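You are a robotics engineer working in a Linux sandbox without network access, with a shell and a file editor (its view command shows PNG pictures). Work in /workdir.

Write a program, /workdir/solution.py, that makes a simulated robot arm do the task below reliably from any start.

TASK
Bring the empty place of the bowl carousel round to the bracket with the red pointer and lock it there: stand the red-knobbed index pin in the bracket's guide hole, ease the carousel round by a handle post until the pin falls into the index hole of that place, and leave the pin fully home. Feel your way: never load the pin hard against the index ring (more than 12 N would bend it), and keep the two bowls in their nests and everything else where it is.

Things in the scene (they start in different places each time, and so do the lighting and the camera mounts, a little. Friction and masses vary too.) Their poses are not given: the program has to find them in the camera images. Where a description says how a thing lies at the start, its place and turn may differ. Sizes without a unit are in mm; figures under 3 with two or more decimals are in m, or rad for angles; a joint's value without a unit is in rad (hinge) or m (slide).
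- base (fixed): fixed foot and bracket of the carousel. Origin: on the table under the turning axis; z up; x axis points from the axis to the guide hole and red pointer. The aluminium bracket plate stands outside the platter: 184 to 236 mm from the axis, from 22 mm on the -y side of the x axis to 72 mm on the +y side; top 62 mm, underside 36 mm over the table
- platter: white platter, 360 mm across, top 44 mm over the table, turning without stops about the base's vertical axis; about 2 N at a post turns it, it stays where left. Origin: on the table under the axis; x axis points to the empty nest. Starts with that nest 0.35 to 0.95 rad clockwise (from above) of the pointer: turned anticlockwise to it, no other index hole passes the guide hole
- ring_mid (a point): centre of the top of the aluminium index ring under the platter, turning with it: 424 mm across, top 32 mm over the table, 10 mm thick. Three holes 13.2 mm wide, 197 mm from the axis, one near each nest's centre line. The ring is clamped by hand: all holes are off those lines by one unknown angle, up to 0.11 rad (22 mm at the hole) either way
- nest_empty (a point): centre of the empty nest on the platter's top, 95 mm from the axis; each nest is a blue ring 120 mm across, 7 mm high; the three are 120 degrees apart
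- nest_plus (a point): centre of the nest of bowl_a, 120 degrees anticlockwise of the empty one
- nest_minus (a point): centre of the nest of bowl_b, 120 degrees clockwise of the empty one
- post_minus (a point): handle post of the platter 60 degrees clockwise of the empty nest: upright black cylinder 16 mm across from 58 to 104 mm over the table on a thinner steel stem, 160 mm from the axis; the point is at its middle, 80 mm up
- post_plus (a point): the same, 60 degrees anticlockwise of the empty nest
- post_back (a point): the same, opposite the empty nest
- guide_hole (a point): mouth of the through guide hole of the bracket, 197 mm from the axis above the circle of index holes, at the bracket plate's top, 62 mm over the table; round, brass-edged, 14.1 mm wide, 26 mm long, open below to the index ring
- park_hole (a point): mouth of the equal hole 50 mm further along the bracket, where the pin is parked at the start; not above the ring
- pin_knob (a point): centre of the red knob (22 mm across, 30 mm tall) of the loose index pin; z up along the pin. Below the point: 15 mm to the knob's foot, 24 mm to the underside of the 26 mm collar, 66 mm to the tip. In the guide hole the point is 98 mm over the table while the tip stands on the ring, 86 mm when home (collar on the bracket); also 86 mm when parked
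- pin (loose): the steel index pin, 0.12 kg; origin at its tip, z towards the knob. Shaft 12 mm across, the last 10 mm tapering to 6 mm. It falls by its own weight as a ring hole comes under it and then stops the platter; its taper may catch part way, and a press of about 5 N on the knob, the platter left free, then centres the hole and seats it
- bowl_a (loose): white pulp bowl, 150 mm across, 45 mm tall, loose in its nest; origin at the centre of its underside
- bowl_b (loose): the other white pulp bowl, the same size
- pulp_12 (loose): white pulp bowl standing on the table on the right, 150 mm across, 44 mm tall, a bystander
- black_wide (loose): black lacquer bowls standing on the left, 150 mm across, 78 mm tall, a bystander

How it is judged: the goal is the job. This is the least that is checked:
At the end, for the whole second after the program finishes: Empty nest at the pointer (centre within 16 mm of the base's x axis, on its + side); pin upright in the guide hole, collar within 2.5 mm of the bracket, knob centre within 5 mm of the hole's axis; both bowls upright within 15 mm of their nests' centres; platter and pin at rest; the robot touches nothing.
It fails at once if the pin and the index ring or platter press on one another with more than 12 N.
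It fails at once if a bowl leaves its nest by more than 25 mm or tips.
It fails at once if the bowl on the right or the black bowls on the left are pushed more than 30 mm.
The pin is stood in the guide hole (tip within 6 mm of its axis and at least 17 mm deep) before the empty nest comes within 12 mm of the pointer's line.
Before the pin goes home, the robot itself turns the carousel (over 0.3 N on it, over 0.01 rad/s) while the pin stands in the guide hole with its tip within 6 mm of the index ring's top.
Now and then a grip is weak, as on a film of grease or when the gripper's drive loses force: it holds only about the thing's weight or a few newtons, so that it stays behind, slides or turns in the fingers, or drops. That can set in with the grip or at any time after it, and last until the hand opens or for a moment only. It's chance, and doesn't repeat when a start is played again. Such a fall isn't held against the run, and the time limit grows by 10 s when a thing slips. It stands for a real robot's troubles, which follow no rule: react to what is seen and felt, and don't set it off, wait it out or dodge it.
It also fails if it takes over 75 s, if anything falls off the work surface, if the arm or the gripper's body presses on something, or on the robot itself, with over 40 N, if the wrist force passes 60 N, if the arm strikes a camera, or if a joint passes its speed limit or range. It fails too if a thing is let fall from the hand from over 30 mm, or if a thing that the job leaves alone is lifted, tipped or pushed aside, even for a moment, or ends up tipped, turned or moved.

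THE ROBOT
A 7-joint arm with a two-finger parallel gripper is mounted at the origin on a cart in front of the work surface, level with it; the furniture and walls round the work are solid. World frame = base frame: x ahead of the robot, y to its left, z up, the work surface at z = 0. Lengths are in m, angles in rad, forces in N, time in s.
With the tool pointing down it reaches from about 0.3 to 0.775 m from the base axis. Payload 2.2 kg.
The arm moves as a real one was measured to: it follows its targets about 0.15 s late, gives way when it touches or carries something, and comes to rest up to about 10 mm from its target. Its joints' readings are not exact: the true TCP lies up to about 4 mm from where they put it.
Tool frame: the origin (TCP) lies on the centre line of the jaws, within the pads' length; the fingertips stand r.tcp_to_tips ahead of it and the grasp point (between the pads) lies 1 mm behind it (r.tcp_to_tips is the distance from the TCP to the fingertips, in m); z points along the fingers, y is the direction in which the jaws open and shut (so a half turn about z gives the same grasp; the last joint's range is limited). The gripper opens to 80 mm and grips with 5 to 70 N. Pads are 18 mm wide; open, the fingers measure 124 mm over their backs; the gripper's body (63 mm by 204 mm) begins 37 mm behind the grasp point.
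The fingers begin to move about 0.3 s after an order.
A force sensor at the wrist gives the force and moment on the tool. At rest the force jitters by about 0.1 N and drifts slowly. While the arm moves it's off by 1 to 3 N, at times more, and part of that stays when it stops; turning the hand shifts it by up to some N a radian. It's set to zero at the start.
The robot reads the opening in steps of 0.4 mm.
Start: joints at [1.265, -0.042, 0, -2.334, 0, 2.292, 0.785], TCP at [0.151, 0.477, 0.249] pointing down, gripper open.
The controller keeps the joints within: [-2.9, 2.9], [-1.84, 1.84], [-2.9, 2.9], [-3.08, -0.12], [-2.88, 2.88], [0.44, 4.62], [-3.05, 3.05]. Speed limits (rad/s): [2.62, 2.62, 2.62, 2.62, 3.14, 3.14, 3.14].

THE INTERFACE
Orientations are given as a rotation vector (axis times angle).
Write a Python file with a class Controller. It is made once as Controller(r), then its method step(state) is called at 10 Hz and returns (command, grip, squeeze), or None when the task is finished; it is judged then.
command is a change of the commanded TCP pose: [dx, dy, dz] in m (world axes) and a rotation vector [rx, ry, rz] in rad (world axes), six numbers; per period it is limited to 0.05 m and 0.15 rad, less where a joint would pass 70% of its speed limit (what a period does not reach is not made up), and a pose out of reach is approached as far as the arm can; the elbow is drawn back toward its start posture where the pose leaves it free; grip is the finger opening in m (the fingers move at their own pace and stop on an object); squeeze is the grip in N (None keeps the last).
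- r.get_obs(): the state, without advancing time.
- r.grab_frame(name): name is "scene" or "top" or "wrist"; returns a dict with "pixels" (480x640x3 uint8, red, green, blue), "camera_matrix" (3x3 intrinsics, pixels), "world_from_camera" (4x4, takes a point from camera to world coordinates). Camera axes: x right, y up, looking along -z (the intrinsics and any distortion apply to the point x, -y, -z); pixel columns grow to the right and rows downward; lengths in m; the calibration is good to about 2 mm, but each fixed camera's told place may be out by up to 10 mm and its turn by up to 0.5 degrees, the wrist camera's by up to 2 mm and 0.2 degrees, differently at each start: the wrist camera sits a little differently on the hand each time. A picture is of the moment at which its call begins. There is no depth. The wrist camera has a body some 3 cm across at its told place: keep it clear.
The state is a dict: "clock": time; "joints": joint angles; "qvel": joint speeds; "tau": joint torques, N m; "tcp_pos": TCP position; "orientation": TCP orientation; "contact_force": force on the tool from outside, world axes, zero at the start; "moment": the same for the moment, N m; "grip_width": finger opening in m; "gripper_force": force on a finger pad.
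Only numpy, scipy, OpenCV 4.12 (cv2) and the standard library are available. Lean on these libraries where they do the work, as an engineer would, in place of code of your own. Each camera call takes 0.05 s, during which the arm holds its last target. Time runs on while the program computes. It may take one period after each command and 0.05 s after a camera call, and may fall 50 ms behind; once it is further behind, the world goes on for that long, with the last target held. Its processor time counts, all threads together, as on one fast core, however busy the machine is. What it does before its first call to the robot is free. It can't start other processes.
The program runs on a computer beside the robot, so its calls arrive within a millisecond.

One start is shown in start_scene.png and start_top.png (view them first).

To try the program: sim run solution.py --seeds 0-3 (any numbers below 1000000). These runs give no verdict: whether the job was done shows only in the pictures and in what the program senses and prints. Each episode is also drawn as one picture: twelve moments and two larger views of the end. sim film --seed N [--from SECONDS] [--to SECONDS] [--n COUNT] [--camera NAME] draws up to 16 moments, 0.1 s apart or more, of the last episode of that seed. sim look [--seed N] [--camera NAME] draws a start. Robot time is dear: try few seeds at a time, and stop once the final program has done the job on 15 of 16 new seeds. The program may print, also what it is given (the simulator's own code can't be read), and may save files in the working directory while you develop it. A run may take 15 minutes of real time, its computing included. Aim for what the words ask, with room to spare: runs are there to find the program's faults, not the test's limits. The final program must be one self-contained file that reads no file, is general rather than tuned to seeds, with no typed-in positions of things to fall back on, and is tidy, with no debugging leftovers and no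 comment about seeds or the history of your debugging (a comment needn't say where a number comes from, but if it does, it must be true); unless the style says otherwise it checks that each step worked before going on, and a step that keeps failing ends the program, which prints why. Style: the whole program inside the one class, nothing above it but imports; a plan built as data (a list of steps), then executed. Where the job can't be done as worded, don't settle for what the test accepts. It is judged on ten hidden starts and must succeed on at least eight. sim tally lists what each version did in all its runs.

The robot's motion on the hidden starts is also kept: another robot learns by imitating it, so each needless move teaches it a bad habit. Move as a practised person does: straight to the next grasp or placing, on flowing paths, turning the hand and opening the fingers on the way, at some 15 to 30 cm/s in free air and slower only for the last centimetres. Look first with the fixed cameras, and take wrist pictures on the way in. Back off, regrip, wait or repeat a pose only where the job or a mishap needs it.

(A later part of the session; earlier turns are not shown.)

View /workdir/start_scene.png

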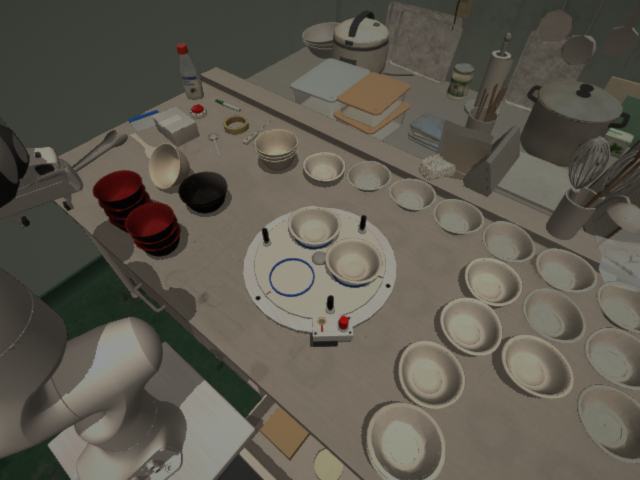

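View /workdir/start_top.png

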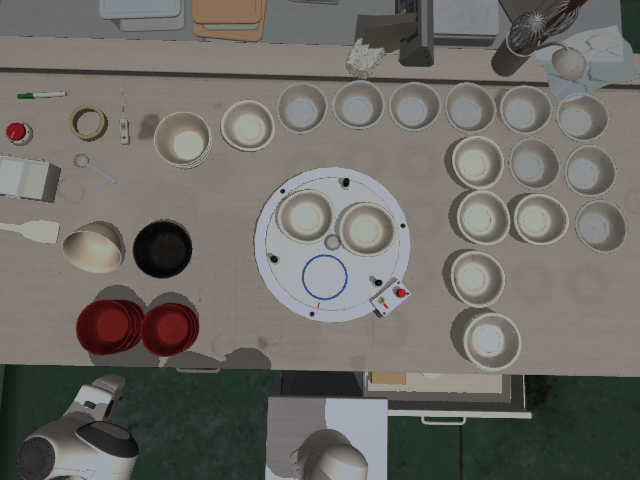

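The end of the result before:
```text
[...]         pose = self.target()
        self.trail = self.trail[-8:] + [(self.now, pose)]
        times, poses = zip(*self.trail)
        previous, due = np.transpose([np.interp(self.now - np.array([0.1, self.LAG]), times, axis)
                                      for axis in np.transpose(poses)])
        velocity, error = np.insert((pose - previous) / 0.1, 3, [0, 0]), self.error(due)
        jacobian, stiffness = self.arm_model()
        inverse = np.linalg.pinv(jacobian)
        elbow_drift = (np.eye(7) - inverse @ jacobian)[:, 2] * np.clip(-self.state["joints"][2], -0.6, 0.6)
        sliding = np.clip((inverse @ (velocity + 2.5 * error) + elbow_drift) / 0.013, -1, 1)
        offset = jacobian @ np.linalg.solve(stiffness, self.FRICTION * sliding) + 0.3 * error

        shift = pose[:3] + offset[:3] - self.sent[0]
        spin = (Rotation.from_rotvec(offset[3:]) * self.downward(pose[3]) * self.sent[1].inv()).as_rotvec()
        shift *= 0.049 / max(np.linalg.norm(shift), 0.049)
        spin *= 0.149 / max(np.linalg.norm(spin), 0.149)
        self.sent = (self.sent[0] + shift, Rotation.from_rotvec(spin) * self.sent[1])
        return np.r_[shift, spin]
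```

```bash
cd /workdir && sed -n 294,416p solution.py; md5sum solution.py
```

```bash
cd /workdir && sim run solution.py --seeds 100-103
```

```text
            load = -way * self.force() @ self.unit(self.bearing(self.state["tcp_pos"] - self.axis) + np.pi / 2)
            if reached > -2.5 * margin and not stalled:
                loads.append(load)
            stopped = stalled and load > min(np.median(loads) + 2.0 if len(loads) > 2 else np.inf, 7.0)
            held = self.state["grip_width"] > self.POST_WIDTH - 0.003 and pried() < 0.006
        self.nest_angle = self.lock_angle + way * reached
        self.halt(pose(reached - 0.005))
        yield from self.open_to(0.036)
        self.check(held or reached > -margin, "the post slipped in the fingers")
        self.sweeps += 1

    def look_at_pin(self):
        """Withdraw towards the pin and see how far it has fallen."""
        rise = yield from self.measure_pin()
        self.rise = self.STANDING if rise is None else rise
        self.check(rise is None or rise < self.STANDING - 0.0015, "the pin has not found the index hole")

    def press_pin(self):
        """With the platter free, press the knob with the shut fingertips at about 5 N."""
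        self.opening = 0.0
        touch = self.axis[2] + self.KNOB_TOP + self.rise + self.r.tcp_to_tips
        over = np.r_[self.at(self.GUIDE)[:2], self.goal()[2:]]
        self.move(over, 0.7)
        self.stroke([0, 0, touch + 0.006 - over[2], 0], 0.9, delay=0.1)
        yield from self.wait(1.2)
        free, firm, deadline = self.force()[2], 0, self.now + 6.0
        while firm < 4 and self.now < deadline and self.pose()[2] > touch - self.rise - 0.005:
            load = self.force()[2] - free
            self.rest[2] -= 0.0008 if load < 1.5 else 0.00015 * (5.0 - load)
            firm = firm + 1 if load > 4.0 else 0
            yield
        self.halt(self.pose())

    def confirm_pin(self):
        """Withdraw from the knob and see that the press has seated the pin."""
        rise = yield from self.measure_pin()
        self.check(rise is not None, "the pictures do not show the pin's height")
        self.check(self.pin_home, f"the pin stays {1000 * rise:.0f} mm short of home")

    # ---------------------------------------------------------------- parts of steps

    def check(self, condition, complaint):
        if not condition:
            raise self.Mishap(complaint)

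    def grip(self, pose, width, thing):
        """Come down on a thing, the fingers shutting as the hand arrives."""
        duration = 0.35 + 8.0 * np.linalg.norm(pose[:3] - self.goal()[:3])
        self.move(pose, duration)
        free, shut = self.force()[2], self.now + duration - 0.21
        while self.now < shut + 1.2 and self.state["grip_width"] > width + 0.0006:
            yield
            if self.now > shut:
                self.opening = 0.0
            if self.force()[2] - free > 10.0 and self.state["grip_width"] > width + 0.005:
                self.halt(self.pose())
                break
        if self.state["gripper_force"] < 0.3:
            yield
        if abs(self.state["grip_width"] - width) > 0.003:
            yield from self.open_to(0.046)
            raise self.Mishap(f"the fingers did not close on {thing}")

    def open_to(self, width):
        """Open the fingers, and wait until they are clear of the knob or post."""
        self.opening = width
        deadline = self.now + 1.0
        while self.now < deadline and self.state["grip_width"] < 2 * self.KNOB_RADIUS + 0.002:
            yield

    def put_back(self):
        """Let go of a slipping pin, first lowering it into its parking hole if it still hangs high."""
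        def hanging():
            return self.holding_pin() and self.slip < 0.02 and self.tip_height() + self.SHAFT > 0.012

        self.halt(self.pose())
        over_knob = self.axis[2] + self.KNOB_TOP + self.r.tcp_to_tips + 0.008
        if hanging():
            self.move(np.r_[self.grasp[:2], over_knob, self.grasp[3]], 0.4)
            yield from self.wait(0.4)
            self.watch_pin()
        if hanging():
            self.move(self.grasp + [0, 0, self.slip + 0.003, 0], 0.4)
            yield from self.wait(0.2)
        yield from self.open_to(0.046)

    def set_out(self, pose, speed=0.3):
        """Start rising, then start across to the pose once clear; returns the time of arrival."""
        rise = pose[2] - self.goal()[2]
        if rise > 0.005:
            self.stroke([0, 0, rise, 0], 0.4 + 3.0 * rise)
            yield from self.wait(0.3)
        way = pose - self.goal()
        duration = max(0.5 + np.linalg.norm(way[:3]) / speed, 0.3 + abs(way[3]) / 1.2)
        self.stroke(way, duration)
        return self.now + duration

    def measure_pin(self):
        """Move to a view of the pin and triangulate its knob against the empty parking hole.

        Returns the collar's height over the bracket (None if unclear), and notes whether the job is done.
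        """
        self.opening = 0.036
        pin, post = self.at(self.GUIDE), self.post_pose(self.lock_angle, 0.0)
        view = np.r_[pin[:2] + 0.27 * (post[:2] - pin[:2]), self.axis[2] + self.LOOK_Z, post[3]]
        if np.linalg.norm(self.goal()[:2] - pin[:2]) < 0.05:
            view[:2] = (pin[:2] + post[:2]) / 2
        arrival = yield from self.set_out(view, speed=0.17)
        yield from self.wait(arrival - 0.55 - self.now)
        views = []
        while self.now < arrival + 0.2:
            frame = self.picture()
            knob = self.find_knob(frame, self.GUIDE, self.STANDING / 2, whole=True)
            hole = self.nearest(self.marks(frame)[0], self.project(frame, self.at(self.PARK))[0], 25)
            if knob is not None and hole is not None:
                views.append((frame, knob, hole))
            yield
        self.locate_platter(frame)
        self.check(abs(self.R_NEST * np.sin(self.nest_angle)) < 0.016, "the empty nest is not at the pointer")
        if len(views) < 2 or np.linalg.norm(views[0][0]["tcp"] - views[-1][0]["tcp"]) < 0.04:
            return None
        frames, knobs, holes = zip(*views)
        knob = self.triangulate(frames, knobs, pin + [0, 0, self.KNOB_RISE], self.KNOB_RADIUS, self.KNOB_HEIGHT)
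a32475136b7ca93dc38bf9c6f6abecce  solution.py
```

```text
seed 100: ran (16.5 s)
  peaks (forces smoothed over 0.04 s; joint_speed as a share of its limit): {'wrist_N': 7.72, 'joint_speed': 0.41}
  printed:
    15.2 s: the carousel is locked and the pin is home
seed 101: ran (16.1 s)
  peaks (forces smoothed over 0.04 s; joint_speed as a share of its limit): {'wrist_N': 6.02, 'joint_speed': 0.39}
  printed:
    14.8 s: the carousel is locked and the pin is home
seed 102: ran (15.9 s)
  peaks (forces smoothed over 0.04 s; joint_speed as a share of its limit): {'wrist_N': 5.62, 'joint_speed': 0.43}
  printed:
    14.6 s: the carousel is locked and the pin is home
seed 103: ran (16.65 s)
  peaks (forces smoothed over 0.04 s; joint_speed as a share of its limit): {'wrist_N': 7.53, 'joint_speed': 0.39}
  printed:
    15.3 s: the carousel is locked and the pin is home
seed 100 drawn, picture: /workdir/pics/film_47_100.png
seed 101 drawn, picture: /workdir/pics/film_47_101.png
seed 102 drawn, picture: /workdir/pics/film_47_102.png
seed 103 drawn, picture: /workdir/pics/film_47_103.png
4 run
```

View /workdir/pics/film_47_100.png

View /workdir/pics/film_47_101.png

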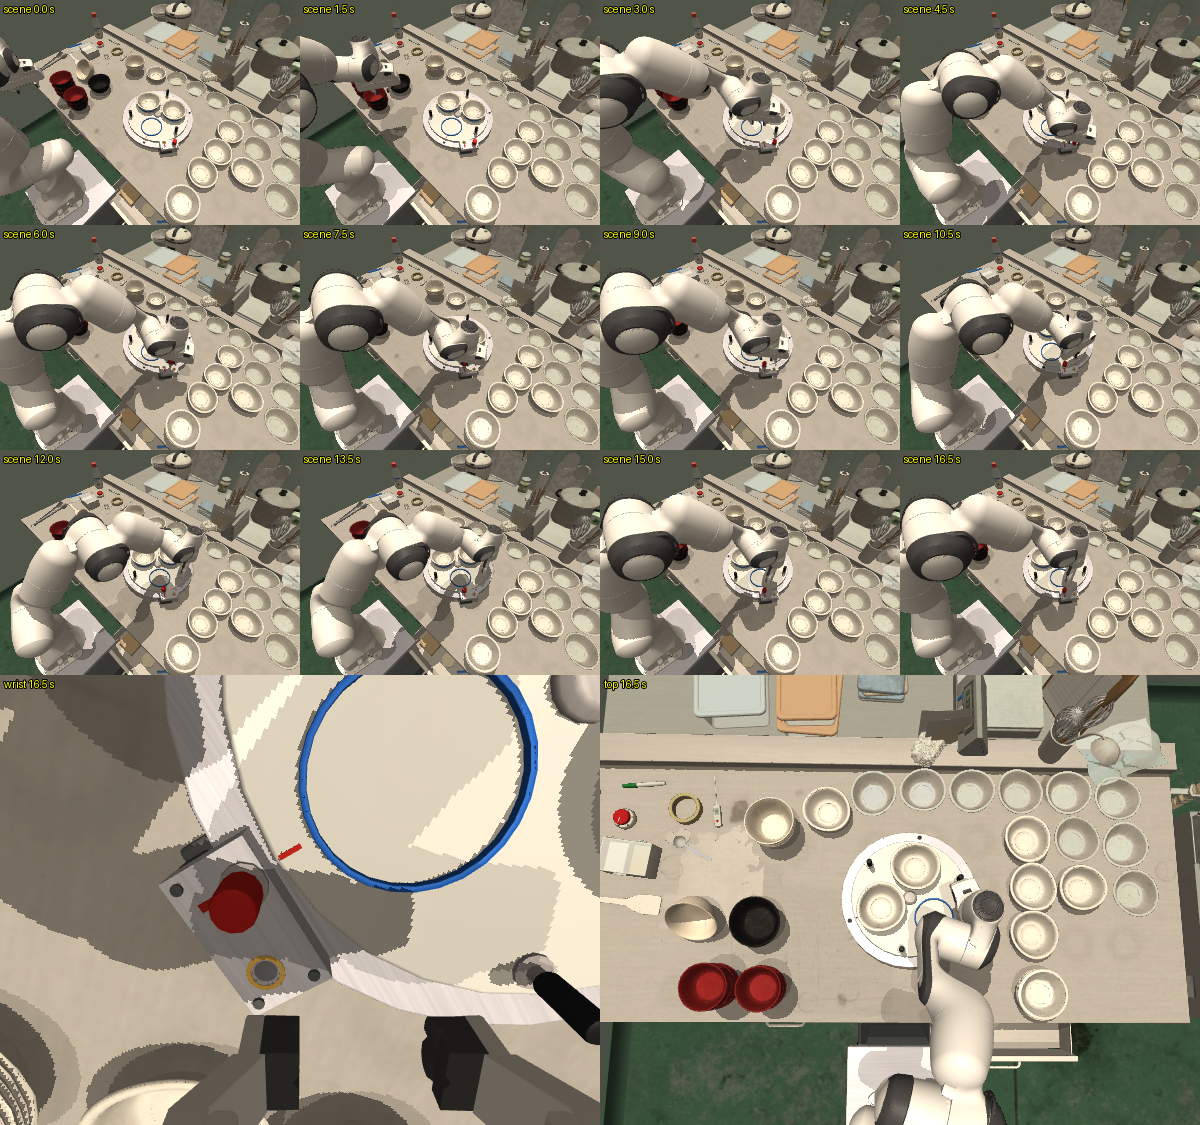

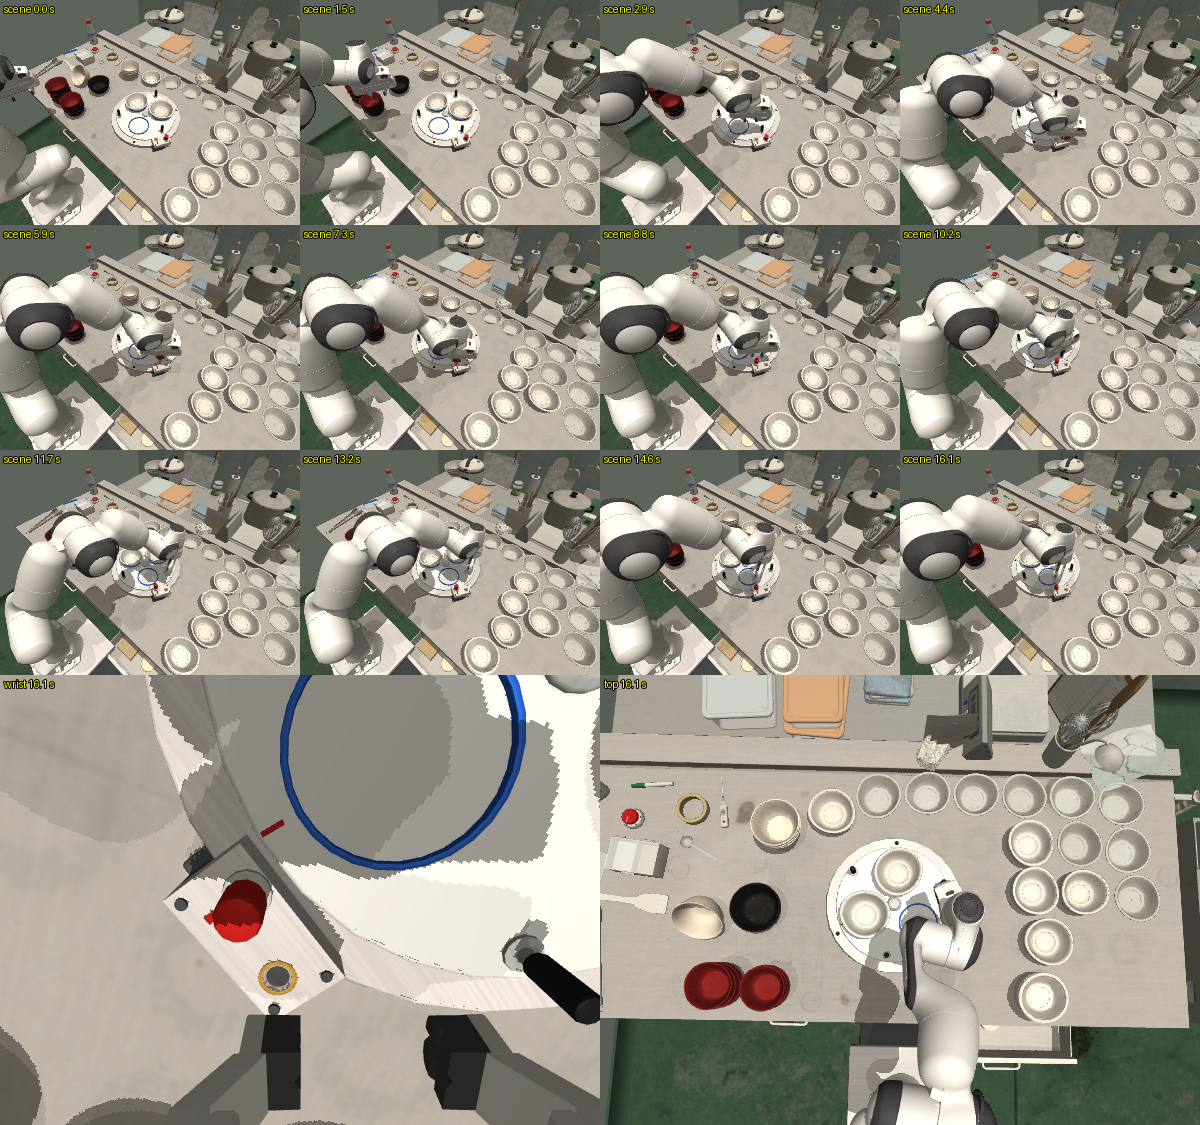

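```bash
cd /workdir && sim run solution.py --seeds 104-109
```

```text
seed 104: ran (15.9 s)
  peaks (forces smoothed over 0.04 s; joint_speed as a share of its limit): {'wrist_N': 6.98, 'joint_speed': 0.45}
  printed:
    14.6 s: the carousel is locked and the pin is home
seed 105: ran (15.6 s)
  peaks (forces smoothed over 0.04 s; joint_speed as a share of its limit): {'wrist_N': 5.72, 'joint_speed': 0.44}
  printed:
    14.3 s: the carousel is locked and the pin is home
seed 106: ran (18.45 s)
  peaks (forces smoothed over 0.04 s; joint_speed as a share of its limit): {'wrist_N': 7.05, 'joint_speed': 0.38}
  printed:
    5.5 s, lift the pin: the pin slipped in the fingers
    17.1 s: the carousel is locked and the pin is home
seed 107: ran (18.7 s)
  peaks (forces smoothed over 0.04 s; joint_speed as a share of its limit): {'wrist_N': 7.65, 'joint_speed': 0.38}
  printed:
    5.6 s, lift the pin: the pin slipped in the fingers
    17.4 s: the carousel is locked and the pin is home
seed 108: ran (16.0 s)
  peaks (forces smoothed over 0.04 s; joint_speed as a share of its limit): {'wrist_N': 4.49, 'joint_speed': 0.42}
  printed:
    14.7 s: the carousel is locked and the pin is home
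seed 109: ran (16.1 s)
  peaks (forces smoothed over 0.04 s; joint_speed as a share of its limit): {'wrist_N': 6.01, 'joint_speed': 0.43}
  printed:
    14.8 s: the carousel is locked and the pin is home
seed 104 drawn, picture: /workdir/pics/film_53_104.png
seed 105 drawn, picture: /workdir/pics/film_53_105.png
seed 106 drawn, picture: /workdir/pics/film_53_106.png
seed 107 drawn, picture: /workdir/pics/film_53_107.png
seed 108 drawn, picture: /workdir/pics/film_53_108.png
seed 109 drawn, picture: /workdir/pics/film_53_109.png
6 run
```

```bash
cd /workdir && sim run solution.py --seeds 110-115
```

```text
seed 110: ran (16.3 s)
  peaks (forces smoothed over 0.04 s; joint_speed as a share of its limit): {'wrist_N': 6.48, 'joint_speed': 0.42}
  printed:
    15.0 s: the carousel is locked and the pin is home
seed 111: ran (15.6 s)
  peaks (forces smoothed over 0.04 s; joint_speed as a share of its limit): {'wrist_N': 5.75, 'joint_speed': 0.42}
  printed:
    14.3 s: the carousel is locked and the pin is home
seed 112: ran (15.8 s)
  peaks (forces smoothed over 0.04 s; joint_speed as a share of its limit): {'wrist_N': 5.28, 'joint_speed': 0.45}
  printed:
    14.5 s: the carousel is locked and the pin is home
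seed 113: ran (15.85 s)
  peaks (forces smoothed over 0.04 s; joint_speed as a share of its limit): {'wrist_N': 6.17, 'joint_speed': 0.36}
  printed:
    14.6 s: the carousel is locked and the pin is home
seed 114: ran (19.45 s)
  peaks (forces smoothed over 0.04 s; joint_speed as a share of its limit): {'wrist_N': 9.02, 'joint_speed': 0.32}
  printed:
    6.0 s, lift the pin: the pin slipped in the fingers
    18.1 s: the carousel is locked and the pin is home
seed 115: ran (15.9 s)
  peaks (forces smoothed over 0.04 s; joint_speed as a share of its limit): {'wrist_N': 7.47, 'joint_speed': 0.38}
  printed:
    14.6 s: the carousel is locked and the pin is home
seed 110 drawn, picture: /workdir/pics/film_59_110.png
seed 111 drawn, picture: /workdir/pics/film_59_111.png
seed 112 drawn, picture: /workdir/pics/film_59_112.png
seed 113 drawn, picture: /workdir/pics/film_59_113.png
seed 114 drawn, picture: /workdir/pics/film_59_114.png
seed 115 drawn, picture: /workdir/pics/film_59_115.png
6 run
```

```bash
cd /workdir && python3 - <<'E'
import cv2, glob, numpy as np
W,T=[],[]
for s in range(100,116):
    im=cv2.imread(glob.glob(f'pics/film_*_{s}.png')[0])
    w=im[675:1125,60:510].copy(); w=cv2.resize(w,(400,400),interpolation=cv2.INTER_AREA)
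    t=cv2.resize(im[740:1040,670:1120],(450,300))
    for x,L in((w,W),(t,T)):
        cv2.putText(x,str(s),(5,45),0,0.8,(0,255,255),2); L.append(x)
g=lambda L:np.vstack([np.hstack(L[i:i+4]) for i in range(0,16,4)])
cv2.imwrite('dev/ends_w.png',g(W)); cv2.imwrite('dev/ends_t.png',g(T))
E
sim tally | tail -15; md5sum solution.py
```

View /workdir/dev/ends_w.png

View /workdir/dev/ends_t.png

```text
versions 1-4: 13 runs
version 5, dev/run.py: 6 runs, on seeds 1-6; peak wrist force 22 N, highest fall 3 mm, largest shift of a thing to be left alone 0 mm
version 6, dev/run.py: 6 runs, on seeds 1,7-11; peak wrist force 7 N, highest fall 5 mm, largest shift of a thing to be left alone 0 mm
version 7, dev/run.py: 8 runs, on seeds 9,11-17; peak wrist force 7 N, highest fall 5 mm, largest shift of a thing to be left alone 0 mm
version 8, dev/runi.py: 1 runs, on seeds 13; peak wrist force 4 N, highest fall 2 mm, largest shift of a thing to be left alone 0 mm
version 9, dev/runi.py: 1 runs, on seeds 14; peak wrist force 9 N, highest fall 3 mm, largest shift of a thing to be left alone 0 mm
version 10, dev/runi.py: 1 runs, on seeds 17; peak wrist force 6 N, highest fall 16 mm, largest shift of a thing to be left alone 0 mm
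version 11, dev/runi.py: 1 runs, on seeds 16; peak wrist force 4 N, highest fall 4 mm, largest shift of a thing to be left alone 0 mm
version 12, dev/runi.py: 2 runs, on seeds 6,10; peak wrist force 6 N, highest fall 5 mm, largest shift of a thing to be left alone 0 mm
version 13, dev/runi.py: 1 runs, on seeds 18; peak wrist force 23 N, highest fall 22 mm, largest shift of a thing to be left alone 0 mm
version 14, dev/runi.py: 1 runs, on seeds 19; peak wrist force 6 N, highest fall 21 mm, largest shift of a thing to be left alone 0 mm
version 15, dev/run.py: 2 runs, on seeds 15,19; peak wrist force 7 N, highest fall 3 mm, largest shift of a thing to be left alone 0 mm
version 16, solution.py as it stands: 16 runs, on seeds 100-115; peak wrist force 9 N, highest fall 5 mm, largest shift of a thing to be left alone 0 mm
a32475136b7ca93dc38bf9c6f6abecce  solution.py
```

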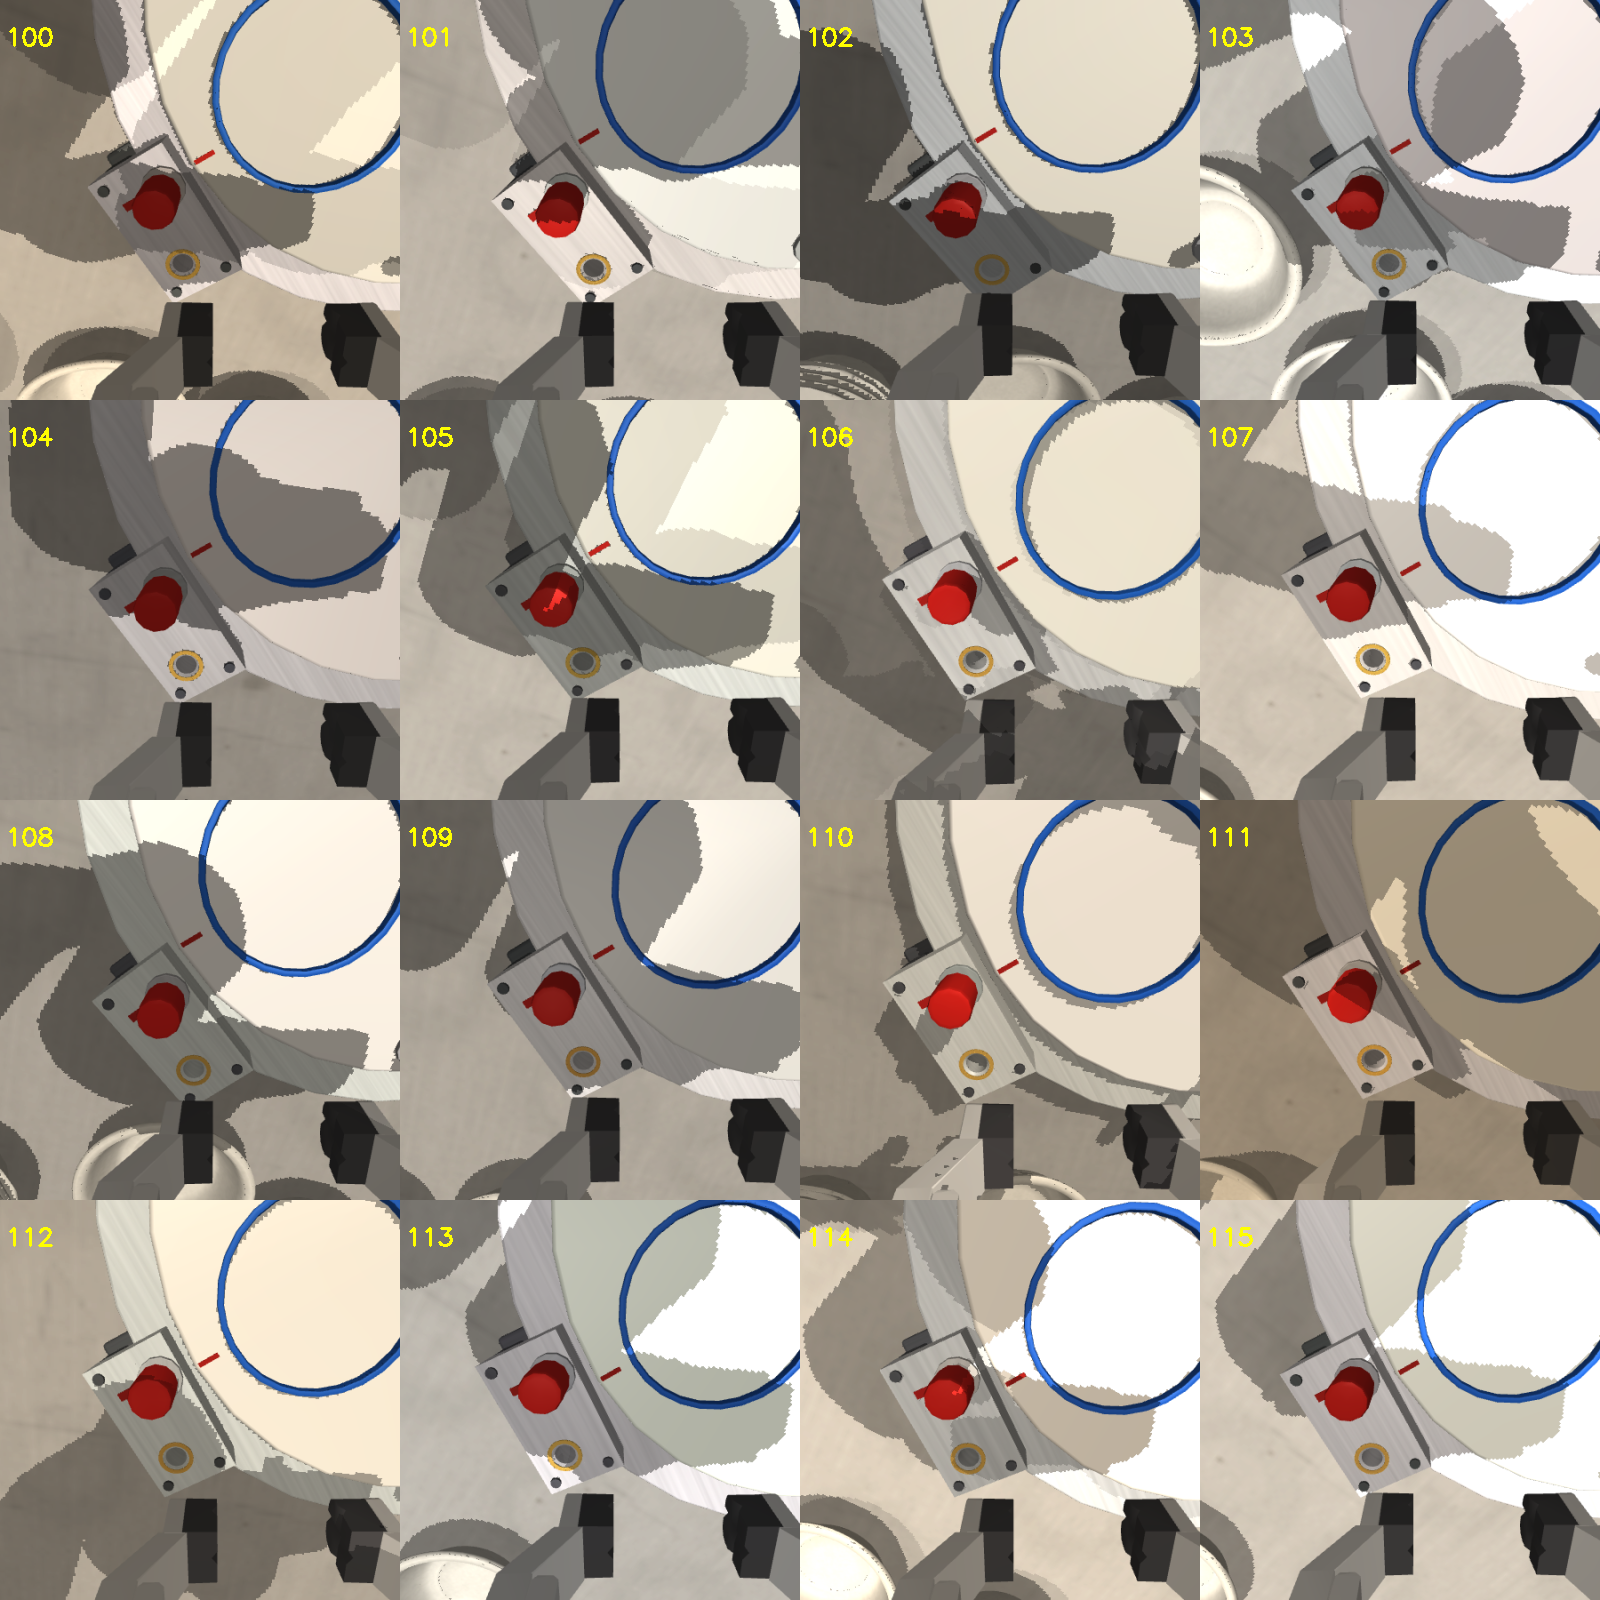

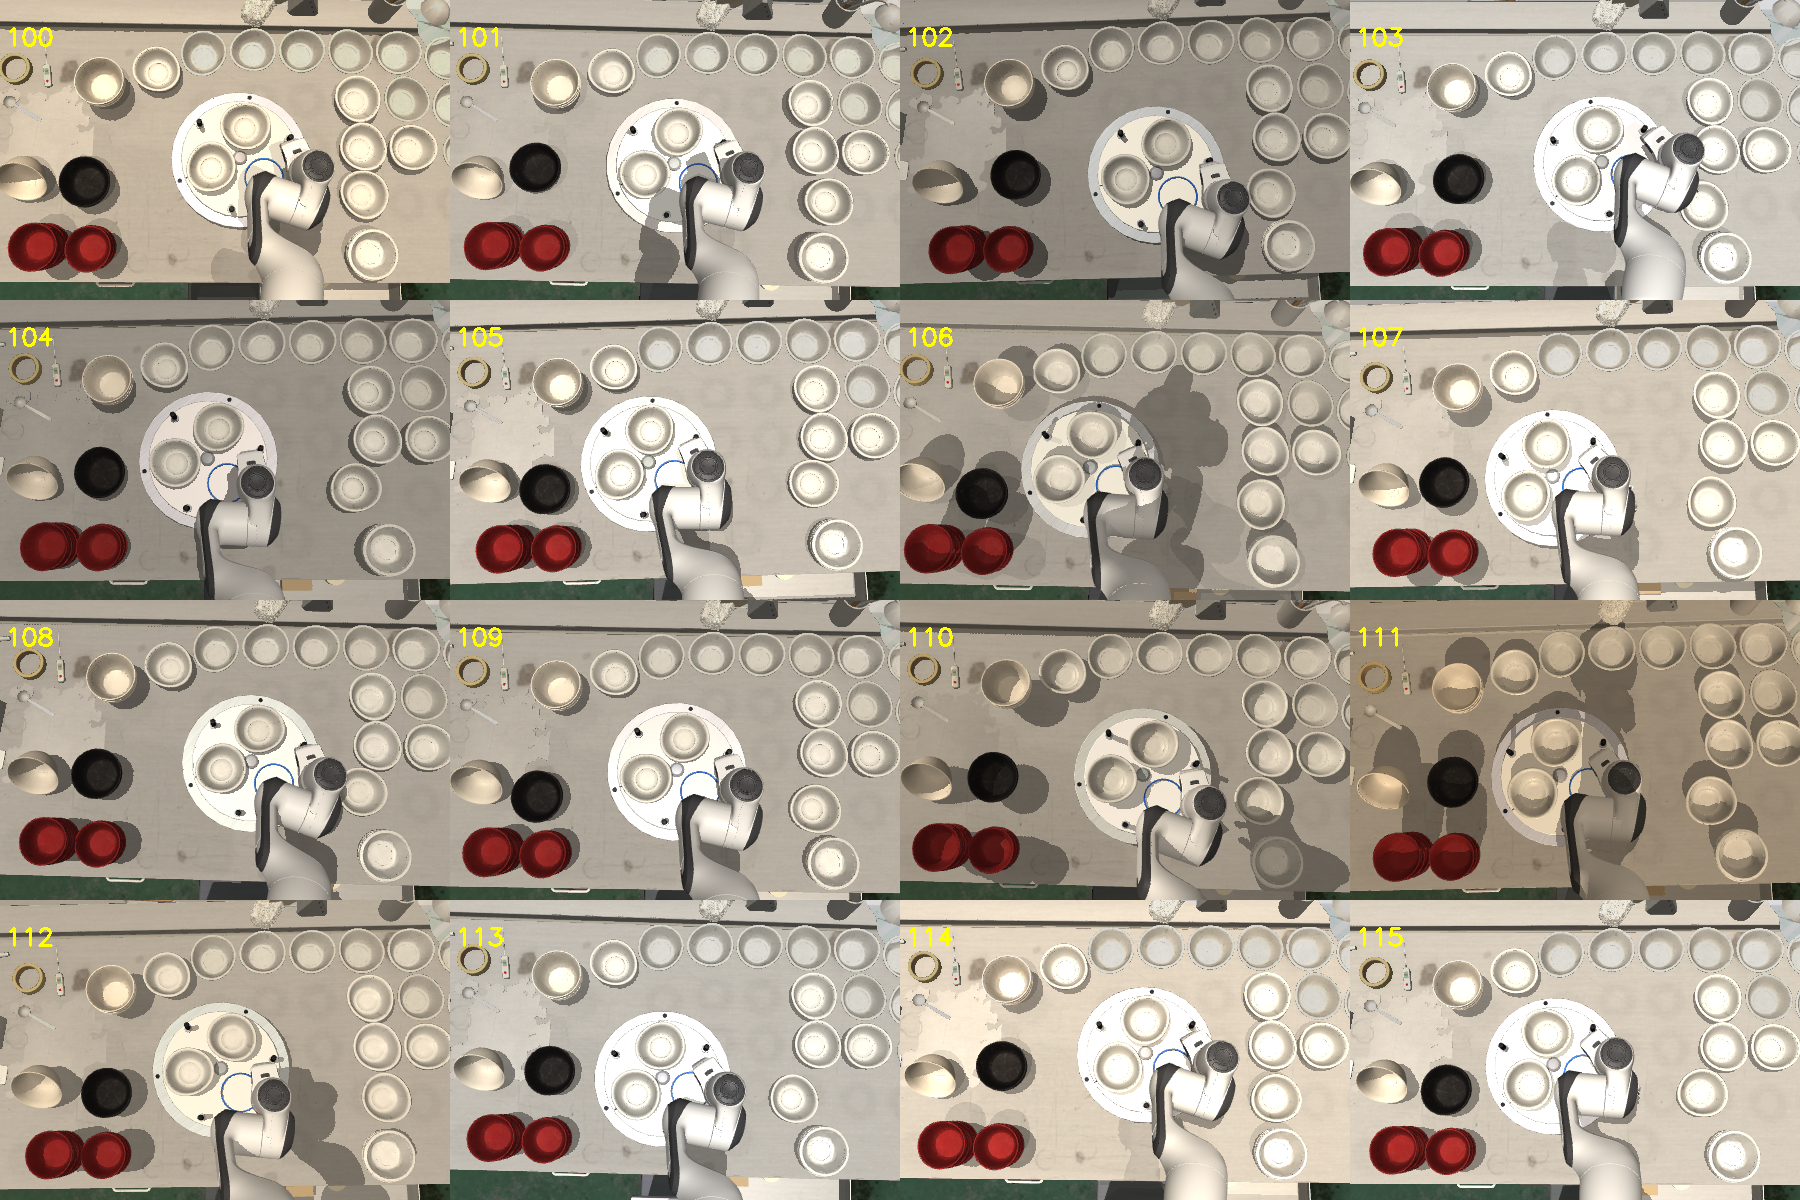

